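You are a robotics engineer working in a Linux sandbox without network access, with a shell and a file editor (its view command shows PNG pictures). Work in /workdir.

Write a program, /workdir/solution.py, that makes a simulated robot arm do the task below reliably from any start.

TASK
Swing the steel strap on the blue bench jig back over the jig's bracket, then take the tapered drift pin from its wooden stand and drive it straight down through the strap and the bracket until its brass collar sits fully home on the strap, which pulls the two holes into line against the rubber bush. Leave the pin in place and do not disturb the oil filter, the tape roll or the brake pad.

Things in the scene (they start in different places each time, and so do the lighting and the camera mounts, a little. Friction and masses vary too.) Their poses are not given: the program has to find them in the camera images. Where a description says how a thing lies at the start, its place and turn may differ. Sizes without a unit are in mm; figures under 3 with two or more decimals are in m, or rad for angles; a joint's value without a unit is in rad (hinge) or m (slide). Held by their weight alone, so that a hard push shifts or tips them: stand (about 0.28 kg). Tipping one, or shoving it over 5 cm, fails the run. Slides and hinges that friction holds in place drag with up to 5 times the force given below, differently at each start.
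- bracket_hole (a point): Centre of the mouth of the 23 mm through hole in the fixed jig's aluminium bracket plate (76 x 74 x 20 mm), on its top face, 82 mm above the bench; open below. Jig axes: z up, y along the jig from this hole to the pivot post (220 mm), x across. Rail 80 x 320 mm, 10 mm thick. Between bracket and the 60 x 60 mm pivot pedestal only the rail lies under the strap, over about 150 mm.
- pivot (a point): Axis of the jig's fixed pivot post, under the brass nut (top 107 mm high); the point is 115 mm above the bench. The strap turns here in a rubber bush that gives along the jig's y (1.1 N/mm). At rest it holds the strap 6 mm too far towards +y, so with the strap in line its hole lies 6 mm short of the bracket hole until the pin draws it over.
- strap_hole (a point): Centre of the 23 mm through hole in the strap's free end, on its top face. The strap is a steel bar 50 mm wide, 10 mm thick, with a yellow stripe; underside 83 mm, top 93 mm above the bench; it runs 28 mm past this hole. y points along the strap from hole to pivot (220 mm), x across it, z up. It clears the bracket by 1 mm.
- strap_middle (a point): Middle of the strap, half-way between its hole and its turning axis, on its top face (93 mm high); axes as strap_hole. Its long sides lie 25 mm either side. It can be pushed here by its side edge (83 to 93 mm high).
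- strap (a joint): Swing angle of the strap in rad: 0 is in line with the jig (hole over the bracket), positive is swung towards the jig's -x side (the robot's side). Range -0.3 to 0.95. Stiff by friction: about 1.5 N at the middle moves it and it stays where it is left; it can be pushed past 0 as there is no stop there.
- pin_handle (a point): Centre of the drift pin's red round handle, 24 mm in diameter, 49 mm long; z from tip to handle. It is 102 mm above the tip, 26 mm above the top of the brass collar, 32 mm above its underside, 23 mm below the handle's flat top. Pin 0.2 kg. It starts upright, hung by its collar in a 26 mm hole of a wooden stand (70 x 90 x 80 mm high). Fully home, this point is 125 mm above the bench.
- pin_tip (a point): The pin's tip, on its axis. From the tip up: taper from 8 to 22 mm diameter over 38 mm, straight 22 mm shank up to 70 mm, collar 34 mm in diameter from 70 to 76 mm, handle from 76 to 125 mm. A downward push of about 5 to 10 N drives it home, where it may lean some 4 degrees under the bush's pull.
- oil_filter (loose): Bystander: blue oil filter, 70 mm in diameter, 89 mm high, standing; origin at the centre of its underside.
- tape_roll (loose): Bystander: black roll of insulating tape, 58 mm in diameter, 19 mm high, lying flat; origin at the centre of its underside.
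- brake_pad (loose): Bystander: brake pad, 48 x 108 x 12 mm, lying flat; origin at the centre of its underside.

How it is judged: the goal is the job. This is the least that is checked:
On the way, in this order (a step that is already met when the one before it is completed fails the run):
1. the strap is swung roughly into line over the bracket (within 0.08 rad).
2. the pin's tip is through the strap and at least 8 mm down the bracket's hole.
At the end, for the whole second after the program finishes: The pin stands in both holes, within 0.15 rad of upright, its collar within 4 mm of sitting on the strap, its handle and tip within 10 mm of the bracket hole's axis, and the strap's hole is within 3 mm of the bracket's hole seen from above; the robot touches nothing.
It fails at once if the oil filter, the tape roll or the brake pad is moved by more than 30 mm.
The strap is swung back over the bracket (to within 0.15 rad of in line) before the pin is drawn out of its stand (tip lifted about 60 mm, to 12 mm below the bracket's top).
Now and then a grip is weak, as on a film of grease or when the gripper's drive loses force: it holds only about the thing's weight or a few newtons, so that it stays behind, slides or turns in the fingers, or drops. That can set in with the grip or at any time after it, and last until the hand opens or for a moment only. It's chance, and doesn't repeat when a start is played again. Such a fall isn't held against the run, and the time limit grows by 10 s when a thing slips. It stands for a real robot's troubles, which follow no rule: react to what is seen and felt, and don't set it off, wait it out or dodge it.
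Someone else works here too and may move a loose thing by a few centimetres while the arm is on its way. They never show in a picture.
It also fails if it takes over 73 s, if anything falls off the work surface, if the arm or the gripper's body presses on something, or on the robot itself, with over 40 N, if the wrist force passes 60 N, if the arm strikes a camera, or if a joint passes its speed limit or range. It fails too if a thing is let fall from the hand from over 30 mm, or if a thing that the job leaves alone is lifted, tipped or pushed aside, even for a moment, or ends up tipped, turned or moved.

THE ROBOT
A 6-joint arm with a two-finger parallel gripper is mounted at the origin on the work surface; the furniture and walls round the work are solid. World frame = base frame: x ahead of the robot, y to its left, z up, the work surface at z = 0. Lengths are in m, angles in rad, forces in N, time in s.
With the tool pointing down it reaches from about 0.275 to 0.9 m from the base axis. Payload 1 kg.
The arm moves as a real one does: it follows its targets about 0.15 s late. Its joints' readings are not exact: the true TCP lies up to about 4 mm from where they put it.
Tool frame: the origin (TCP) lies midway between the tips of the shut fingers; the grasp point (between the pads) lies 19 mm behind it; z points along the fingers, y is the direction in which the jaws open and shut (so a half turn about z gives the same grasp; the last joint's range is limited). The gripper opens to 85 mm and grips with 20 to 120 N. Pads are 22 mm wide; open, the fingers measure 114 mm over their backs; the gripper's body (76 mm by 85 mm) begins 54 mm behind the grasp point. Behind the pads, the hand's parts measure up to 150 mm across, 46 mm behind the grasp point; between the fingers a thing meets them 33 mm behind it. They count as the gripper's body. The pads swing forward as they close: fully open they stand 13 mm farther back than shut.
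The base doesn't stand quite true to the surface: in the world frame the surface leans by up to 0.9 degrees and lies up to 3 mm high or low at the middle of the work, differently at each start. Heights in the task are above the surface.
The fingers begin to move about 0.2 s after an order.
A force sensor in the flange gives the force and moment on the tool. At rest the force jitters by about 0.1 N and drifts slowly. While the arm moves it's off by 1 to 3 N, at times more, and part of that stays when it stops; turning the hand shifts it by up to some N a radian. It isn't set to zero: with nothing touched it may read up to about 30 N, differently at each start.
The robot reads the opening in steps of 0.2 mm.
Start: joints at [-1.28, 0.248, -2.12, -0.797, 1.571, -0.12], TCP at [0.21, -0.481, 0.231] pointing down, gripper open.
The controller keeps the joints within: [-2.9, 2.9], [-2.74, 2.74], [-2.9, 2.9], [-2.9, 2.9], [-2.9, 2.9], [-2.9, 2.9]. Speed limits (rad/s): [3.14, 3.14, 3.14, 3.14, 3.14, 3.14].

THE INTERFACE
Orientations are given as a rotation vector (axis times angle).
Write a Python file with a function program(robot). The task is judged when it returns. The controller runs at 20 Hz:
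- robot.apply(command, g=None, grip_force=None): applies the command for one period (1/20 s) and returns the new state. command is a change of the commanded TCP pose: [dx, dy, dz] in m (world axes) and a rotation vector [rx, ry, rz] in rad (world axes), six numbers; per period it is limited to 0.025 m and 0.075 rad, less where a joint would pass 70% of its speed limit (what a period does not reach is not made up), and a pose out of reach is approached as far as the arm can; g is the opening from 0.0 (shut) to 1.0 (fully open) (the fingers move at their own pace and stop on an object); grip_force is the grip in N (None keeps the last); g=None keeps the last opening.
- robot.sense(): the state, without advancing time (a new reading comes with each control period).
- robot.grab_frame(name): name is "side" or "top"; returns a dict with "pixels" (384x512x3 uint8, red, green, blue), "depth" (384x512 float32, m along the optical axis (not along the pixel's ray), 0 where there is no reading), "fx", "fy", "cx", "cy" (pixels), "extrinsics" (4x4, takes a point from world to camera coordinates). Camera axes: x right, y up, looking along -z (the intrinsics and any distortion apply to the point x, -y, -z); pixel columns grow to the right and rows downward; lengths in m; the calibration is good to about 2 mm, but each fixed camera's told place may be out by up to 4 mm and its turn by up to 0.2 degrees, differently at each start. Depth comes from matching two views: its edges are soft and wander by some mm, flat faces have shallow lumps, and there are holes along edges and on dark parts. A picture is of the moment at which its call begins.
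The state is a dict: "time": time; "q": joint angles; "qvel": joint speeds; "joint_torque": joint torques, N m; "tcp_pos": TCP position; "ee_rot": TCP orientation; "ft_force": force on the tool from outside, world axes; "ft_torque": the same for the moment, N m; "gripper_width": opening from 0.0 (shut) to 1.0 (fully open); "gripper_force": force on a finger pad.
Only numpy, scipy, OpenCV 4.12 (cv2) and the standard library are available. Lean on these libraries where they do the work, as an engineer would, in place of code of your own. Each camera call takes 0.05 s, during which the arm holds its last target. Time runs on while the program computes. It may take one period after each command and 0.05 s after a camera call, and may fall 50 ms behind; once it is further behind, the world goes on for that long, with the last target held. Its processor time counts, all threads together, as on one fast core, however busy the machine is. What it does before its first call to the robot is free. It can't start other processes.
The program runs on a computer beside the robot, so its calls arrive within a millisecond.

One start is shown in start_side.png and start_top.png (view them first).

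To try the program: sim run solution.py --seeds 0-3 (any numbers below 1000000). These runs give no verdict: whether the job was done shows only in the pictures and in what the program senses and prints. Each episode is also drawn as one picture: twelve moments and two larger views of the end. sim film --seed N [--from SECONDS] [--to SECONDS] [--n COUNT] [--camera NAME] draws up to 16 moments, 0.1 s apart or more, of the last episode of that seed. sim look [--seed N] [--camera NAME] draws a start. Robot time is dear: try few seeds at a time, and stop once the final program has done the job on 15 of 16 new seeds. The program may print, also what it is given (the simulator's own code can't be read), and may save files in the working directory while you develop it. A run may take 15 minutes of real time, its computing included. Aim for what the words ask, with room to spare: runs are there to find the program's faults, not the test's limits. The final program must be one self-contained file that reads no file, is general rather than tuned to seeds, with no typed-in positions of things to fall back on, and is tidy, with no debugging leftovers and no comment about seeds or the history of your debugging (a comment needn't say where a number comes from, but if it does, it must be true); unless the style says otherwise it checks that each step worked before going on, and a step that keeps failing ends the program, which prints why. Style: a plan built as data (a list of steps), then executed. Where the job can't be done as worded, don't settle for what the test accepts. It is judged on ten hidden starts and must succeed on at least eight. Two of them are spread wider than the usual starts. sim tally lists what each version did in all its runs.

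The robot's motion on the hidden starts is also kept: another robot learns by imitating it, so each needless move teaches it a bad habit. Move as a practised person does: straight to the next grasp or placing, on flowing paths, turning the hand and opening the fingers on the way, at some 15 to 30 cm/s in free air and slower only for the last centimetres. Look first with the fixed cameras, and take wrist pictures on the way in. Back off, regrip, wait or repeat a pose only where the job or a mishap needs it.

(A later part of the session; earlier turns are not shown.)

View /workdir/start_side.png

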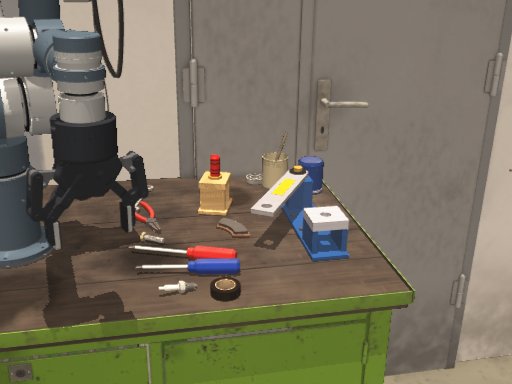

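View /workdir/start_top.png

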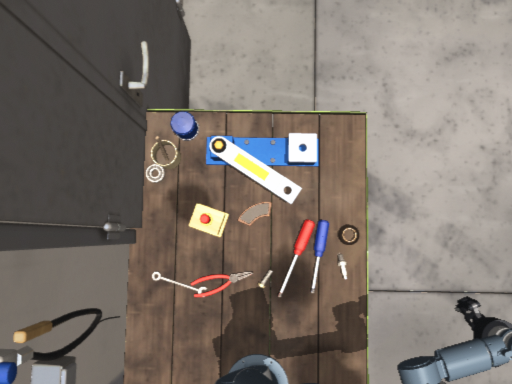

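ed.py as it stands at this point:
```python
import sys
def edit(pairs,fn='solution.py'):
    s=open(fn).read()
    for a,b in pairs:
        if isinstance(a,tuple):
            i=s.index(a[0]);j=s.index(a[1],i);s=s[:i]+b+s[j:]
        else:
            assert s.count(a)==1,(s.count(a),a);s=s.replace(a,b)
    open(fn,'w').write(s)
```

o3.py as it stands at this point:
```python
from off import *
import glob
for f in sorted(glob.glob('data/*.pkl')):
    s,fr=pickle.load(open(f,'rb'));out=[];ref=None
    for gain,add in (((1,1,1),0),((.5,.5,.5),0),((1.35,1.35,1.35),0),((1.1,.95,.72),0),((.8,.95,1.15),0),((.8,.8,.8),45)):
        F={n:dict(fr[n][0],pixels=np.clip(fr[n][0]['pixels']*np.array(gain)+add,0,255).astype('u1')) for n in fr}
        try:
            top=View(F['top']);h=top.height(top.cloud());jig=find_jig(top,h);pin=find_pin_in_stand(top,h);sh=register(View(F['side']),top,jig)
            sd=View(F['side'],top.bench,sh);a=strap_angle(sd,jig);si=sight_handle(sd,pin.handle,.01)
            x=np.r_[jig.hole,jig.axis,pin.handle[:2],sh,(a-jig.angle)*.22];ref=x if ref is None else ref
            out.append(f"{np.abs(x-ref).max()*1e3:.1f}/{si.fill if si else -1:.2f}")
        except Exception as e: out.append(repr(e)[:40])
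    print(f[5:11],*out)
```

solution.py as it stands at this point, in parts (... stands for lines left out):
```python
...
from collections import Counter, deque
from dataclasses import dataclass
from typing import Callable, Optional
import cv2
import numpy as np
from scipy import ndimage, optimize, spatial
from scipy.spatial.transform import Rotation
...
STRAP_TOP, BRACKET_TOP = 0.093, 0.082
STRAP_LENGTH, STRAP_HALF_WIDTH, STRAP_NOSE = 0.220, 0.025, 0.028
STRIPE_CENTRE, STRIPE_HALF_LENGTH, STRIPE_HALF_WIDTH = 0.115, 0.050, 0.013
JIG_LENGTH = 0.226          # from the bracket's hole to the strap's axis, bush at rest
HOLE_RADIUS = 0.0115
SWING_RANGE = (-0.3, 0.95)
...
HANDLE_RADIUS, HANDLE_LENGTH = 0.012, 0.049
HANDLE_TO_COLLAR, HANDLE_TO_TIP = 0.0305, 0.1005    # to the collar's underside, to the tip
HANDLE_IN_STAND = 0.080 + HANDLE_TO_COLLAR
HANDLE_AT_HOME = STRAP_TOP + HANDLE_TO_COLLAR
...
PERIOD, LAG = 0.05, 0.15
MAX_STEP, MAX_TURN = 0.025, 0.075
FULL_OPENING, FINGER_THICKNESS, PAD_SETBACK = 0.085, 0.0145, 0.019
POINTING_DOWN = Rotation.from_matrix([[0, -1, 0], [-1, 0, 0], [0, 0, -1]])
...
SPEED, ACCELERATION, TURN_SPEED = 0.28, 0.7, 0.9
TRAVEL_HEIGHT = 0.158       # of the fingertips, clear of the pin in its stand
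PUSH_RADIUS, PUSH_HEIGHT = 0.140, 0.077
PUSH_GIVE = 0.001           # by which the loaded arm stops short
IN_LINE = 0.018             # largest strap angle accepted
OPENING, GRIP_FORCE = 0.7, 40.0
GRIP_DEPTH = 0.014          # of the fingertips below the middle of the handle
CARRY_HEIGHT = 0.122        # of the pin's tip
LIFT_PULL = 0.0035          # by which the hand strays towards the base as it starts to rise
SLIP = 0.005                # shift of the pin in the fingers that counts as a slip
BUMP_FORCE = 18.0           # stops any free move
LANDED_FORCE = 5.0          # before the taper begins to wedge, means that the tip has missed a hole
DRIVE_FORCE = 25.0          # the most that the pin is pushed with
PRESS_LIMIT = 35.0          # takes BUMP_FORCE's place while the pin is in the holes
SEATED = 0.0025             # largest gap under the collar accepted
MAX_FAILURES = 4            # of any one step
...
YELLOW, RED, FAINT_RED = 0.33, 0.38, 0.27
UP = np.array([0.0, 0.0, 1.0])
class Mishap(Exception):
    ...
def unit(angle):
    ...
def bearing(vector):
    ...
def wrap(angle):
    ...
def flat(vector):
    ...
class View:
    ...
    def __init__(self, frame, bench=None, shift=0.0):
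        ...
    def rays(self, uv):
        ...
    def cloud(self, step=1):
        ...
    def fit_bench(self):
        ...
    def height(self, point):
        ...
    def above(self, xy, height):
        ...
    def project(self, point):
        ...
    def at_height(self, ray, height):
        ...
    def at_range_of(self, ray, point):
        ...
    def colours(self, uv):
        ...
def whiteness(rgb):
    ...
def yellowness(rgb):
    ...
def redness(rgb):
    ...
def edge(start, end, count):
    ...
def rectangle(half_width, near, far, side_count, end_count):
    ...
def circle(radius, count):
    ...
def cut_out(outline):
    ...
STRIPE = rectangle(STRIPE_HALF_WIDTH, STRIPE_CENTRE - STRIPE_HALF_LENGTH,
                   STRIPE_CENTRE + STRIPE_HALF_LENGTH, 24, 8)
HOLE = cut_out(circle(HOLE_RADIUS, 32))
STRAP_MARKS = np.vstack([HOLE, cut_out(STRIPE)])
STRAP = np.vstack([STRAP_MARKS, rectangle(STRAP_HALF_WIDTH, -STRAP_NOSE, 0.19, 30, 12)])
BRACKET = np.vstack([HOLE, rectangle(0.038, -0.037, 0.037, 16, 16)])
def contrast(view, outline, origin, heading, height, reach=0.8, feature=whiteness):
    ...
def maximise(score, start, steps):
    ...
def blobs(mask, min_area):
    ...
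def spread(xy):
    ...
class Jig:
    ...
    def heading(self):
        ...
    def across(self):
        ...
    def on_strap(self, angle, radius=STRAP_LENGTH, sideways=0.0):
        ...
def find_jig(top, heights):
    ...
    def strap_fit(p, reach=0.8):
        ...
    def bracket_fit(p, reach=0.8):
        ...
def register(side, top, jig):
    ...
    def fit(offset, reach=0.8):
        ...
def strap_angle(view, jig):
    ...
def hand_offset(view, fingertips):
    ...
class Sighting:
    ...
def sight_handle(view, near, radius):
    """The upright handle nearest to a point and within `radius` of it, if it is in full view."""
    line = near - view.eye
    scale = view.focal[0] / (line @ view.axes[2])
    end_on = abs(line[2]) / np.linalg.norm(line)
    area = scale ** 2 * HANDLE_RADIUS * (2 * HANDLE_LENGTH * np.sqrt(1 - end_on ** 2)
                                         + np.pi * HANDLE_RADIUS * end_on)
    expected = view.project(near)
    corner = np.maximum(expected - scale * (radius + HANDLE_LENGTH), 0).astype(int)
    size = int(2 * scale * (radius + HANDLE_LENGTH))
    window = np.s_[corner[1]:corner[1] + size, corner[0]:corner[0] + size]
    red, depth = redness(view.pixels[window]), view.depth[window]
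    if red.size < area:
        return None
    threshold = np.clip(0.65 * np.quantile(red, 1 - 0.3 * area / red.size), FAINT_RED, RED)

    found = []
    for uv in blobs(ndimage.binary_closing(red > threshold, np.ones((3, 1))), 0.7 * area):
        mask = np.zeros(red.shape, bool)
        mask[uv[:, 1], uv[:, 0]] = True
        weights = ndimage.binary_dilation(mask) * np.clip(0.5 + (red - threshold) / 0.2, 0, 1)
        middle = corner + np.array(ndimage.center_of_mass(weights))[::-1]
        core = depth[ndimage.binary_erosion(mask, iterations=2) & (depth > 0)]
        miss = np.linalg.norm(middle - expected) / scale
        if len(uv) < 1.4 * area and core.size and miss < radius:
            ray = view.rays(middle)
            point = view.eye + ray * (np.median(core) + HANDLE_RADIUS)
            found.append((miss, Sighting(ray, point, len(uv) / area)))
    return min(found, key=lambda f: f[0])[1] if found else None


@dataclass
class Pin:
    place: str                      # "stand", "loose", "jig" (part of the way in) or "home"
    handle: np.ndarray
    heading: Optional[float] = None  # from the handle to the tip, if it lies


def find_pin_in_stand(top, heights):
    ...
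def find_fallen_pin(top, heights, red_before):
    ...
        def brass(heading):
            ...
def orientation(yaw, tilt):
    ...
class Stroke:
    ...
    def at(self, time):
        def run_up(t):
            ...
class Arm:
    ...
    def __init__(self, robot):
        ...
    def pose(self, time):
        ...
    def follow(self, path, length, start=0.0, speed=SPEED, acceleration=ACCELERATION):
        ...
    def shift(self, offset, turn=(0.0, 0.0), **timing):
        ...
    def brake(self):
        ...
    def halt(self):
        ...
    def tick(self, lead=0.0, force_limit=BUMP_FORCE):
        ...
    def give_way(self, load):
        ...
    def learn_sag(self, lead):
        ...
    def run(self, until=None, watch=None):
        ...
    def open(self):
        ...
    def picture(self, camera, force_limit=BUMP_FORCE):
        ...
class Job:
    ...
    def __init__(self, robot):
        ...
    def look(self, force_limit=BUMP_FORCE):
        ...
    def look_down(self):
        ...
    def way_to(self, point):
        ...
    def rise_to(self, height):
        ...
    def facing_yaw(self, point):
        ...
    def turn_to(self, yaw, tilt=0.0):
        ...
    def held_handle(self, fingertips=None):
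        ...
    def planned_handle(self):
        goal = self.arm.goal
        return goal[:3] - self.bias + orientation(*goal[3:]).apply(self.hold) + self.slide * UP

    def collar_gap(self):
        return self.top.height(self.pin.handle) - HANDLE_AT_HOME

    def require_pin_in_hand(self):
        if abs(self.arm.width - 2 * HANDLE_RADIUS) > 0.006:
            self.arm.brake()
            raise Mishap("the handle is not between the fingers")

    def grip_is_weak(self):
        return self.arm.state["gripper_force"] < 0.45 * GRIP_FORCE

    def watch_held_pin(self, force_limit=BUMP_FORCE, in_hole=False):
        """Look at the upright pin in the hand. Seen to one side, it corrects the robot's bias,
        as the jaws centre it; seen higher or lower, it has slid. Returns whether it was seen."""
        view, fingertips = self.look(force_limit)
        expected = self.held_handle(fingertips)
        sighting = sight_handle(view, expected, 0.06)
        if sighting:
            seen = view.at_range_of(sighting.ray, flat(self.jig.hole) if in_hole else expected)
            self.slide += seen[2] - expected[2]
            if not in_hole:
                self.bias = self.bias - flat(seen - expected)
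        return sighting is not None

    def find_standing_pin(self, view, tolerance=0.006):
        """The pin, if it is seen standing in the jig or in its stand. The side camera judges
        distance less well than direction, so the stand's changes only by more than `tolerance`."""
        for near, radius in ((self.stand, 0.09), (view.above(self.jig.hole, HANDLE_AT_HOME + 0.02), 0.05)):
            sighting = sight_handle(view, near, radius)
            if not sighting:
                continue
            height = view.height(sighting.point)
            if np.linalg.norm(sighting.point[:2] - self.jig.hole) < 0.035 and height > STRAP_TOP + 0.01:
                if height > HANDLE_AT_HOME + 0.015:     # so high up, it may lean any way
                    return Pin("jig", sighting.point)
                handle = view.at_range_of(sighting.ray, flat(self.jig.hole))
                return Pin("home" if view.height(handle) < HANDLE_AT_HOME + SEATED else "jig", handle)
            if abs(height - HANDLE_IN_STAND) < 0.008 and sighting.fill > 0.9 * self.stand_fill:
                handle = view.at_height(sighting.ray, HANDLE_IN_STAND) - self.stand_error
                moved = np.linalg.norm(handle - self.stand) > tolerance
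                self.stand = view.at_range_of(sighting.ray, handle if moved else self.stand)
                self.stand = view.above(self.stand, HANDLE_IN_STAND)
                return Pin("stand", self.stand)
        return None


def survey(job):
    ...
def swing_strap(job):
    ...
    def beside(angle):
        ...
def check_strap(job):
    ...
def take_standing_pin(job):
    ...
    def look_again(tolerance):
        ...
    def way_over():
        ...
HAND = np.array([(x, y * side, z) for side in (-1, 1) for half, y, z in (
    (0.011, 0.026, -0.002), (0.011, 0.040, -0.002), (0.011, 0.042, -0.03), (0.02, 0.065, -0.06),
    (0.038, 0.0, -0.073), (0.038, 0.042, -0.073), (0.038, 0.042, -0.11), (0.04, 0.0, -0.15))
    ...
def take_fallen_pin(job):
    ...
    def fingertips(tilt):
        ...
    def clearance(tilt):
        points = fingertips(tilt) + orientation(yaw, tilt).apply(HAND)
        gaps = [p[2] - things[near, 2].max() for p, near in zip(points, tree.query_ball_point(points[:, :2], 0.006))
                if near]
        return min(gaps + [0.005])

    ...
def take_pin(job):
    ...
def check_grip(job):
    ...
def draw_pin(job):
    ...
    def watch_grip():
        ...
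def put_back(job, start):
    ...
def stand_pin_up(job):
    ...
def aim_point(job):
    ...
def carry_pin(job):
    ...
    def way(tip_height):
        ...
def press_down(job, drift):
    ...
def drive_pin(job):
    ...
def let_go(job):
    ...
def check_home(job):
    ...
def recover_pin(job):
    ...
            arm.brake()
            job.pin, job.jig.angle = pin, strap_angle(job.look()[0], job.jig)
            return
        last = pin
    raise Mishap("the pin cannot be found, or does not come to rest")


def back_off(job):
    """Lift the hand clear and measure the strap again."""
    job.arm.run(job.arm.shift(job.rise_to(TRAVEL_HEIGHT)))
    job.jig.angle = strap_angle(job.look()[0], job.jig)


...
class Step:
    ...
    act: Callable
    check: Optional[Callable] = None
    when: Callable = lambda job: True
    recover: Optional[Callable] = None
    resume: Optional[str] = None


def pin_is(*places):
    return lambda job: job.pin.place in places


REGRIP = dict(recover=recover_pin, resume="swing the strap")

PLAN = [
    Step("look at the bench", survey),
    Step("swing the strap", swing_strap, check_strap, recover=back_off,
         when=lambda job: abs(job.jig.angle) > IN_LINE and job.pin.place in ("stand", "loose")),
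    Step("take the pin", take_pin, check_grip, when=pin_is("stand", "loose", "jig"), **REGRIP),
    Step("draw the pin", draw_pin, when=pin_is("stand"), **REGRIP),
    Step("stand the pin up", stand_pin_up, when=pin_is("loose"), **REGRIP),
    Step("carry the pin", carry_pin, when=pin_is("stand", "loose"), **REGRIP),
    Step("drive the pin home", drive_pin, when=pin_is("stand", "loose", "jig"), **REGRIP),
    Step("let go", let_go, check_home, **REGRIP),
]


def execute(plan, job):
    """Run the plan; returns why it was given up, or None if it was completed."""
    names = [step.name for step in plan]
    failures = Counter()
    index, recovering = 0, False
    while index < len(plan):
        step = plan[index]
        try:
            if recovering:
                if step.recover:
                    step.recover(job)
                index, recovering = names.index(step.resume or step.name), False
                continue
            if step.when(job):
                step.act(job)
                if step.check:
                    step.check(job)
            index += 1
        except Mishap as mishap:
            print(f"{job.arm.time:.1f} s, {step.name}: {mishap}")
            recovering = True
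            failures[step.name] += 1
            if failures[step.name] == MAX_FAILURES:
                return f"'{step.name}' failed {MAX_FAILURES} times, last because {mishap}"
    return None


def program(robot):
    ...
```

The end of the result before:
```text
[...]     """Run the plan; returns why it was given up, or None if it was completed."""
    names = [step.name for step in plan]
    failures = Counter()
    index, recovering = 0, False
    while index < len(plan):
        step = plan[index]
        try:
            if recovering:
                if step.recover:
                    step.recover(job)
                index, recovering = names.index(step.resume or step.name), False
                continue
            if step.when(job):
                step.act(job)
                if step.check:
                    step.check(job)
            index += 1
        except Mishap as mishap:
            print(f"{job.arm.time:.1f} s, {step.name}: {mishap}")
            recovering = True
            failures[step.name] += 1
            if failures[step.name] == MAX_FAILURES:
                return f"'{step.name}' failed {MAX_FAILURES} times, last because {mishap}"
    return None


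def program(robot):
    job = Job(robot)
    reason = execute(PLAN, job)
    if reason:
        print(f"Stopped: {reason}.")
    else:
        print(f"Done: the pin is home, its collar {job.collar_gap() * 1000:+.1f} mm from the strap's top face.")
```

```bash
cd /workdir; cat > e9.py <<'E'
from ed import edit
edit([
("SLIP = 0.005 ","SLIP = 0.007 "),
("""    scale = view.focal[0] / (line @ view.axes[2])
""","""    distance = line @ view.axes[2]
    scale = view.focal[0] / distance
"""),
("""            ray = view.rays(middle)
            point = view.eye + ray * (np.median(core) + HANDLE_RADIUS)
            found.append((miss, Sighting(ray, point, len(uv) / area)))""",
"""            ray, reach = view.rays(middle), np.median(core) + HANDLE_RADIUS
            found.append((miss, Sighting(ray, view.eye + ray * reach, len(uv) / area * (reach / distance) ** 2)))"""),
("it has slid. Returns whether it was seen.\"\"\"","it has slid.\"\"\""),
("        return sighting is not None\n",""),
("""    def require_pin_in_hand(self):
        if abs(self.arm.width - 2 * HANDLE_RADIUS) > 0.006:
""","""    def pin_in_hand(self):
        return abs(self.arm.width - 2 * HANDLE_RADIUS) < 0.006

    def require_pin_in_hand(self):
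        if not self.pin_in_hand():
"""),
("""The side camera judges
        distance less well than direction, so the stand's changes only by more than `tolerance`.""",
"""The side camera judges
        distance less well than direction, so the stand keeps its distance unless it has moved
        by more than `tolerance`."""),
("""        gaps = [p[2] - things[near, 2].max() for p, near in zip(points, tree.query_ball_point(points[:, :2], 0.006))
                if near]
        return min(gaps + [0.005])
""","""        below = tree.query_ball_point(points[:, :2], 0.006)
        return min([0.005] + [p[2] - things[near, 2].max() for p, near in zip(points, below) if near])
"""),
("def back_off(job):",'''def keep_or_recover_pin(job):
    """Keep hold of a pin that is still in the hand and not yet standing in the holes."""
    handle = job.held_handle()
    if job.pin_in_hand() and job.top.height(handle) - HANDLE_TO_TIP > BRACKET_TOP - 0.02:
        job.pin = Pin("hand", handle)
    else:
        recover_pin(job)


def back_off(job):'''),
('# "stand", "loose", "jig" (part of the way in) or "home"','# as last found: "stand", "loose", "hand", "jig" (partly in) or "home"'),
("    place: str                      #","    place: str  #"),
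(("REGRIP = dict","def execute"),'''SWING = "swing the strap"

PLAN = [
    Step("look at the bench", survey),
    Step(SWING, swing_strap, check_strap, when=strap_is_out, recover=back_off),
    Step("take the pin", take_pin, check_grip,
         when=pin_is("stand", "loose", "jig"), recover=recover_pin, resume=SWING),
    Step("draw the pin", draw_pin, Job.require_pin_in_hand,
         when=pin_is("stand"), recover=recover_pin, resume=SWING),
    Step("stand the pin up", stand_pin_up, Job.require_pin_in_hand,
         when=pin_is("loose"), recover=recover_pin, resume=SWING),
    Step("carry the pin", carry_pin, Job.require_pin_in_hand,
         when=pin_is("stand", "loose", "hand"), recover=keep_or_recover_pin, resume=SWING),
    Step("drive the pin home", drive_pin,
         when=pin_is("stand", "loose", "hand", "jig"), recover=keep_or_recover_pin, resume=SWING),
    Step("let go", let_go, check_home, recover=recover_pin, resume=SWING),
]


'''),
("def pin_is(*places):",'''def strap_is_out(job):
    return abs(job.jig.angle) > IN_LINE and job.pin.place in ("stand", "loose")


def pin_is(*places):'''),
])
E
python3 e9.py; python3 o3.py | head -3; sed -n '/^def swing_strap/,/^def take_standing/p' solution.py; sim run solution.py --seeds 100-103
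```

```text
d0.pkl 0.0/0.97 0.1/0.95 0.7/0.96 0.7/1.01 0.2/0.90 0.2/0.90
d1.pkl 0.0/0.97 0.4/0.96 2.1/0.96 1.5/1.01 0.6/0.90 0.3/0.94
e10908 0.0/0.89 0.6/0.89 1.9/0.89 1.2/1.02 0.5/0.87 0.4/0.89
def swing_strap(job):
    """Push the strap round with the shut fingers, measuring the last stretch on the way."""
    arm, jig = job.arm, job.jig
    side, start_angle = np.sign(jig.angle), jig.angle

    def beside(angle):
        return job.top.above(jig.on_strap(angle, PUSH_RADIUS, -side * (STRAP_HALF_WIDTH + FINGER_THICKNESS)),
                             PUSH_HEIGHT)

    first, last = jig.angle + side * 0.14, side * 0.07
    arm.opening = 0.0
    over = beside(first) + (TRAVEL_HEIGHT - PUSH_HEIGHT) * UP
    arrival = arm.shift(job.way_to(over), job.turn_to(jig.heading - np.pi / 2))
    lowered = arm.shift(job.way_to(beside(first)), start=max(arrival - 0.5, arm.time + 0.6))
    pushed = arm.follow(lambda s: np.r_[beside(first + s * (last - first)) - beside(first), 0.0, 0.0],
                        PUSH_RADIUS * abs(last - first), start=lowered - 0.2, speed=0.1, acceleration=0.3)
    arm.run(pushed - 0.35)

    for _ in range(15):
        view, fingertips = job.look()
        jig.angle = strap_angle(view, jig)
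        extra = job.way_to(fingertips)[:2] @ jig.across + jig.angle * PUSH_RADIUS
        arm.shift(flat((extra + side * PUSH_GIVE) * jig.across), speed=0.05, acceleration=0.2)
        if side * jig.angle < min(0.05, side * start_angle - 0.008):
            break
        arm.run(arm.time + 0.1)
    arm.run(arm.done_at + PERIOD)

    arm.shift(flat(-side * 0.004 * jig.across))
    arm.shift(job.rise_to(TRAVEL_HEIGHT), start=arm.time + PERIOD)
    arm.run(arm.time + 0.3)


def check_strap(job):
    job.jig.angle = strap_angle(job.look()[0], job.jig)
    if abs(job.jig.angle) > IN_LINE:
        job.arm.run()
        raise Mishap(f"the strap is {job.jig.angle:.3f} rad out of line")


def take_standing_pin(job):
seed 100: ran (14.06 s, 0.06 s of it while the program computed)
  peaks (forces smoothed over 0.04 s; joint_speed as a share of its limit): {'wrist_N': 5.57, 'joint_speed': 0.3}
  printed:
    Done: the pin is home, its collar -6.9 mm from the strap's top face.
seed 101: ran (14.35 s, 0.05 s of it while the program computed)
  peaks (forces smoothed over 0.04 s; joint_speed as a share of its limit): {'wrist_N': 5.72, 'joint_speed': 0.26}
  printed:
    Done: the pin is home, its collar -5.8 mm from the strap's top face.
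seed 102: ran (15.11 s, 0.06 s of it while the program computed)
  peaks (forces smoothed over 0.04 s; joint_speed as a share of its limit): {'wrist_N': 7.0, 'joint_speed': 0.29}
  printed:
    Done: the pin is home, its collar -6.5 mm from the strap's top face.
seed 103: ran (13.91 s, 0.06 s of it while the program computed)
  peaks (forces smoothed over 0.04 s; joint_speed as a share of its limit): {'wrist_N': 6.33, 'joint_speed': 0.29}
  printed:
    Done: the pin is home, its collar -6.3 mm from the strap's top face.
seed 100 drawn, picture: /workdir/pics/film_39_100.png
seed 101 drawn, picture: /workdir/pics/film_39_101.png
seed 102 drawn, picture: /workdir/pics/film_39_102.png
seed 103 drawn, picture: /workdir/pics/film_39_103.png
4 run
```

View /workdir/pics/film_39_102.png

```bash
cd /workdir; sim run solution.py --seeds 104-109 | grep -v "printed\|drawn"; sim tally | tail -2
```

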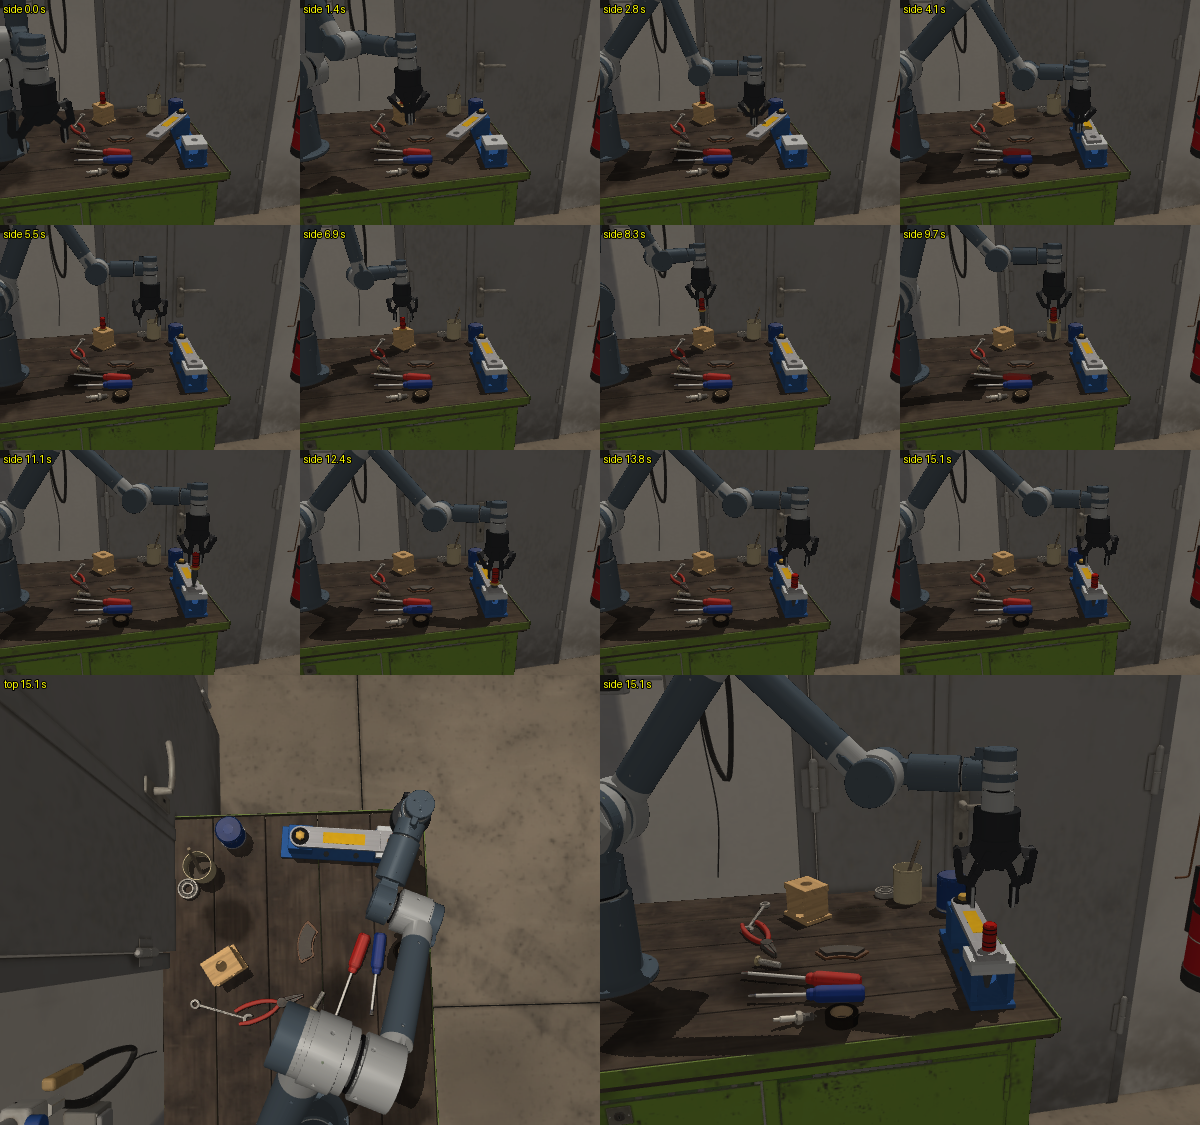

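```text
seed 104: ran (16.36 s, 0.06 s of it while the program computed)
  peaks (forces smoothed over 0.04 s; joint_speed as a share of its limit): {'wrist_N': 5.55, 'joint_speed': 0.28}
    7.8 s, draw the pin: the grip on the pin gave way
    Done: the pin is home, its collar -6.6 mm from the strap's top face.
seed 105: ran (13.61 s, 0.06 s of it while the program computed)
  peaks (forces smoothed over 0.04 s; joint_speed as a share of its limit): {'wrist_N': 5.41, 'joint_speed': 0.29}
    Done: the pin is home, its collar -1.3 mm from the strap's top face.
seed 106: ran (15.71 s, 0.06 s of it while the program computed)
  peaks (forces smoothed over 0.04 s; joint_speed as a share of its limit): {'wrist_N': 7.16, 'joint_speed': 0.34}
    7.4 s, draw the pin: the grip on the pin gave way
    Done: the pin is home, its collar -0.5 mm from the strap's top face.
seed 107: ran (14.5 s, 0.05 s of it while the program computed)
  peaks (forces smoothed over 0.04 s; joint_speed as a share of its limit): {'wrist_N': 5.89, 'joint_speed': 0.27}
    Done: the pin is home, its collar -5.2 mm from the strap's top face.
seed 108: ran (13.7 s, 0.05 s of it while the program computed)
  peaks (forces smoothed over 0.04 s; joint_speed as a share of its limit): {'wrist_N': 7.13, 'joint_speed': 0.31}
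    Done: the pin is home, its collar -6.7 mm from the strap's top face.
seed 109: ran (14.11 s, 0.06 s of it while the program computed)
  peaks (forces smoothed over 0.04 s; joint_speed as a share of its limit): {'wrist_N': 6.16, 'joint_speed': 0.27}
    Done: the pin is home, its collar -1.0 mm from the strap's top face.
6 run
version 20, dev.py: 1 runs, on seeds 15; peak wrist force 5 N, highest fall 1 mm, largest shift of a thing to be left alone 0 mm
version 21, solution.py as it stands: 10 runs, on seeds 100-109; peak wrist force 7 N, highest fall 1 mm, largest shift of a thing to be left alone 1 mm
```

```bash
cd /workdir; sim run solution.py --seeds 110-115 | grep -v "printed"; sim tally | tail -1
```

```text
seed 110: ran (14.11 s, 0.06 s of it while the program computed)
  peaks (forces smoothed over 0.04 s; joint_speed as a share of its limit): {'wrist_N': 5.84, 'joint_speed': 0.26}
    Done: the pin is home, its collar -5.8 mm from the strap's top face.
seed 111: ran (14.46 s, 0.06 s of it while the program computed)
  peaks (forces smoothed over 0.04 s; joint_speed as a share of its limit): {'wrist_N': 4.95, 'joint_speed': 0.26}
    Done: the pin is home, its collar -7.3 mm from the strap's top face.
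seed 112: ran (13.81 s, 0.06 s of it while the program computed)
  peaks (forces smoothed over 0.04 s; joint_speed as a share of its limit): {'wrist_N': 5.99, 'joint_speed': 0.29}
    Done: the pin is home, its collar -1.7 mm from the strap's top face.
seed 113: ran (14.01 s, 0.06 s of it while the program computed)
  peaks (forces smoothed over 0.04 s; joint_speed as a share of its limit): {'wrist_N': 6.16, 'joint_speed': 0.28}
    Done: the pin is home, its collar -1.5 mm from the strap's top face.
seed 114: ran (14.16 s, 0.06 s of it while the program computed)
  peaks (forces smoothed over 0.04 s; joint_speed as a share of its limit): {'wrist_N': 5.64, 'joint_speed': 0.29}
    Done: the pin is home, its collar -2.0 mm from the strap's top face.
seed 115: ran (13.75 s, 0.05 s of it while the program computed)
  peaks (forces smoothed over 0.04 s; joint_speed as a share of its limit): {'wrist_N': 4.74, 'joint_speed': 0.28}
    Done: the pin is home, its collar -2.7 mm from the strap's top face.
seed 110 drawn, picture: /workdir/pics/film_51_110.png
seed 111 drawn, picture: /workdir/pics/film_51_111.png
seed 112 drawn, picture: /workdir/pics/film_51_112.png
seed 113 drawn, picture: /workdir/pics/film_51_113.png
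seed 114 drawn, picture: /workdir/pics/film_51_114.png
seed 115 drawn, picture: /workdir/pics/film_51_115.png
6 run
version 21, solution.py as it stands: 16 runs, on seeds 100-115; peak wrist force 7 N, highest fall 1 mm, largest shift of a thing to be left alone 1 mm
```

```bash
cd /workdir; mkdir -p dev && mv data logs *.sh $(ls *.py | grep -v '^solution.py$') dev/; rm -rf __pycache__; ls; grep -nci "dbg\|seed\|open(\"\|pickle" solution.py; python3 -c "
import cv2,numpy as np,glob
T=[]
for s in range(100,116):
    im=cv2.imread(sorted(glob.glob(f'pics/film_*_{s}.png'))[-1])[830:1040,770:1070].copy();cv2.putText(im,str(s),(4,20),0,.7,(0,255,0),2);T.append(cv2.resize(im,None,fx=1.4,fy=1.4))
cv2.imwrite('pics/ends.png',np.vstack([np.hstack(T[i:i+4]) for i in range(0,16,4)]))"; sim tally | tail -1
```

View /workdir/pics/ends.png

```text
dev
pics
solution.py
start_side.png
start_top.png
0
version 21, solution.py as it stands: 16 runs, on seeds 100-115; peak wrist force 7 N, highest fall 1 mm, largest shift of a thing to be left alone 1 mm
```

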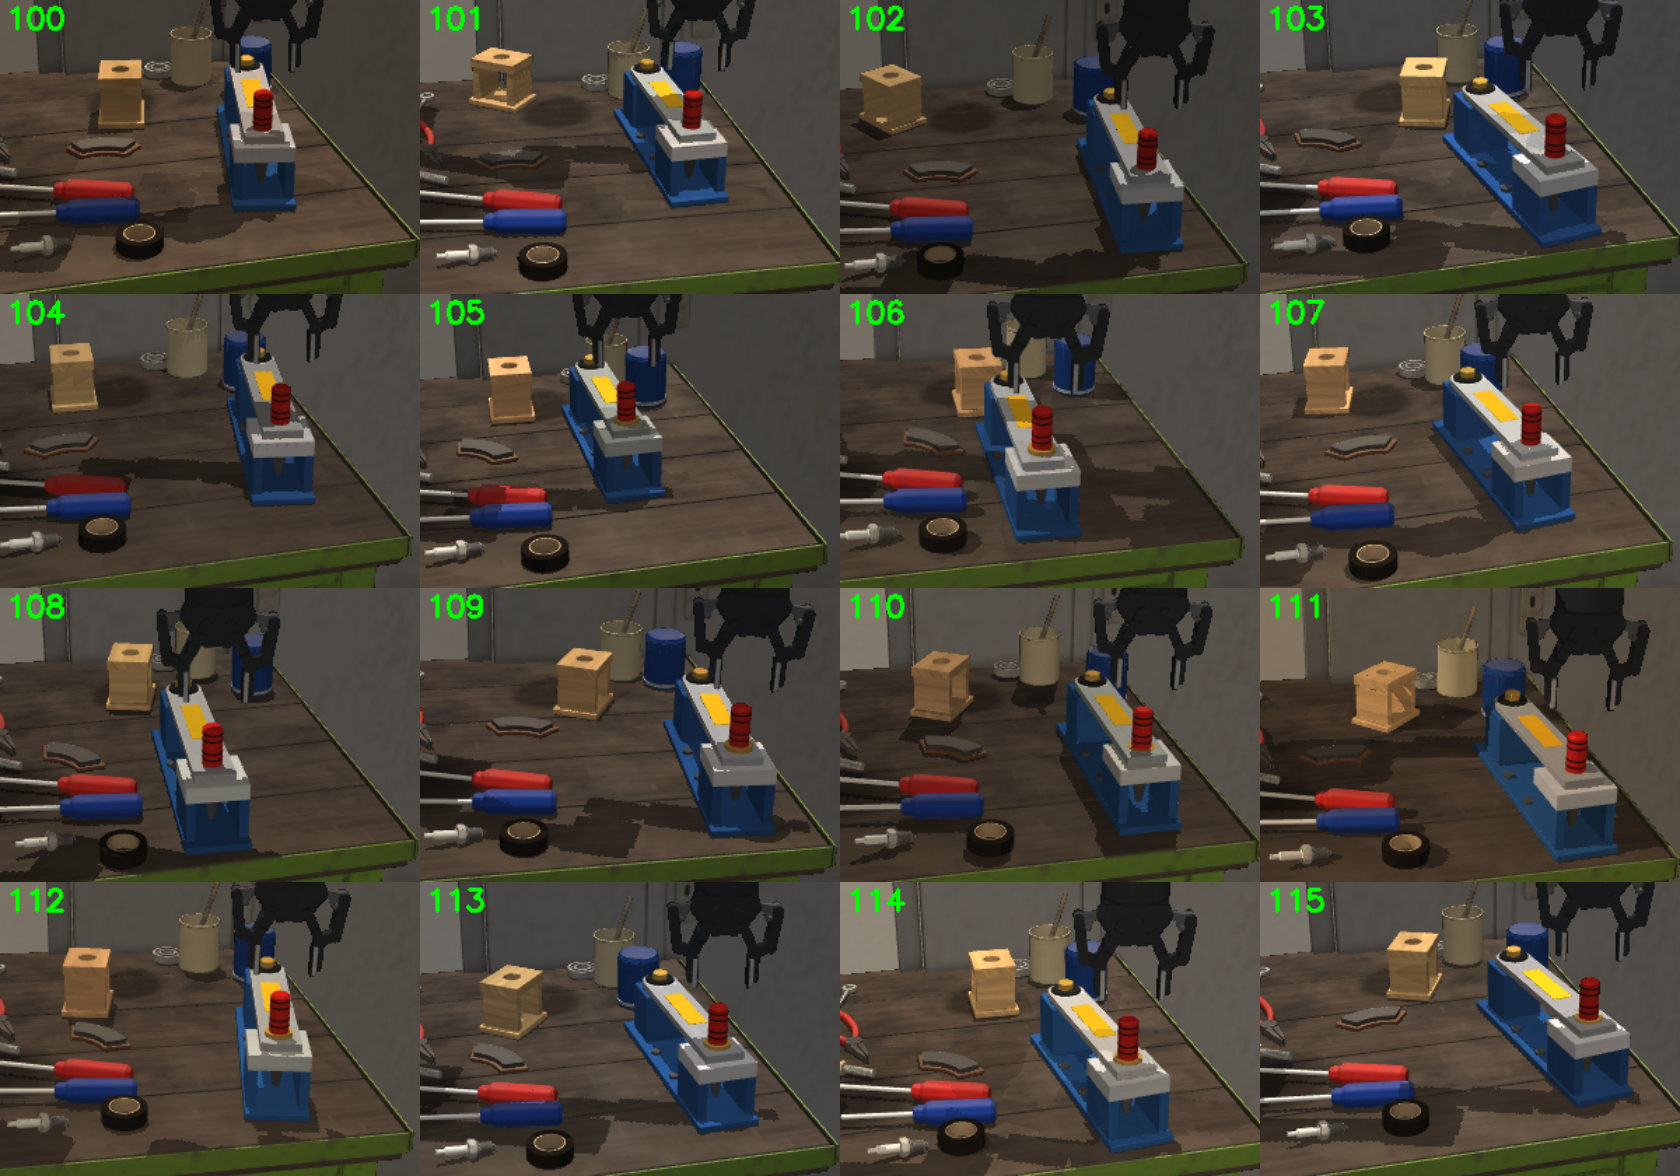

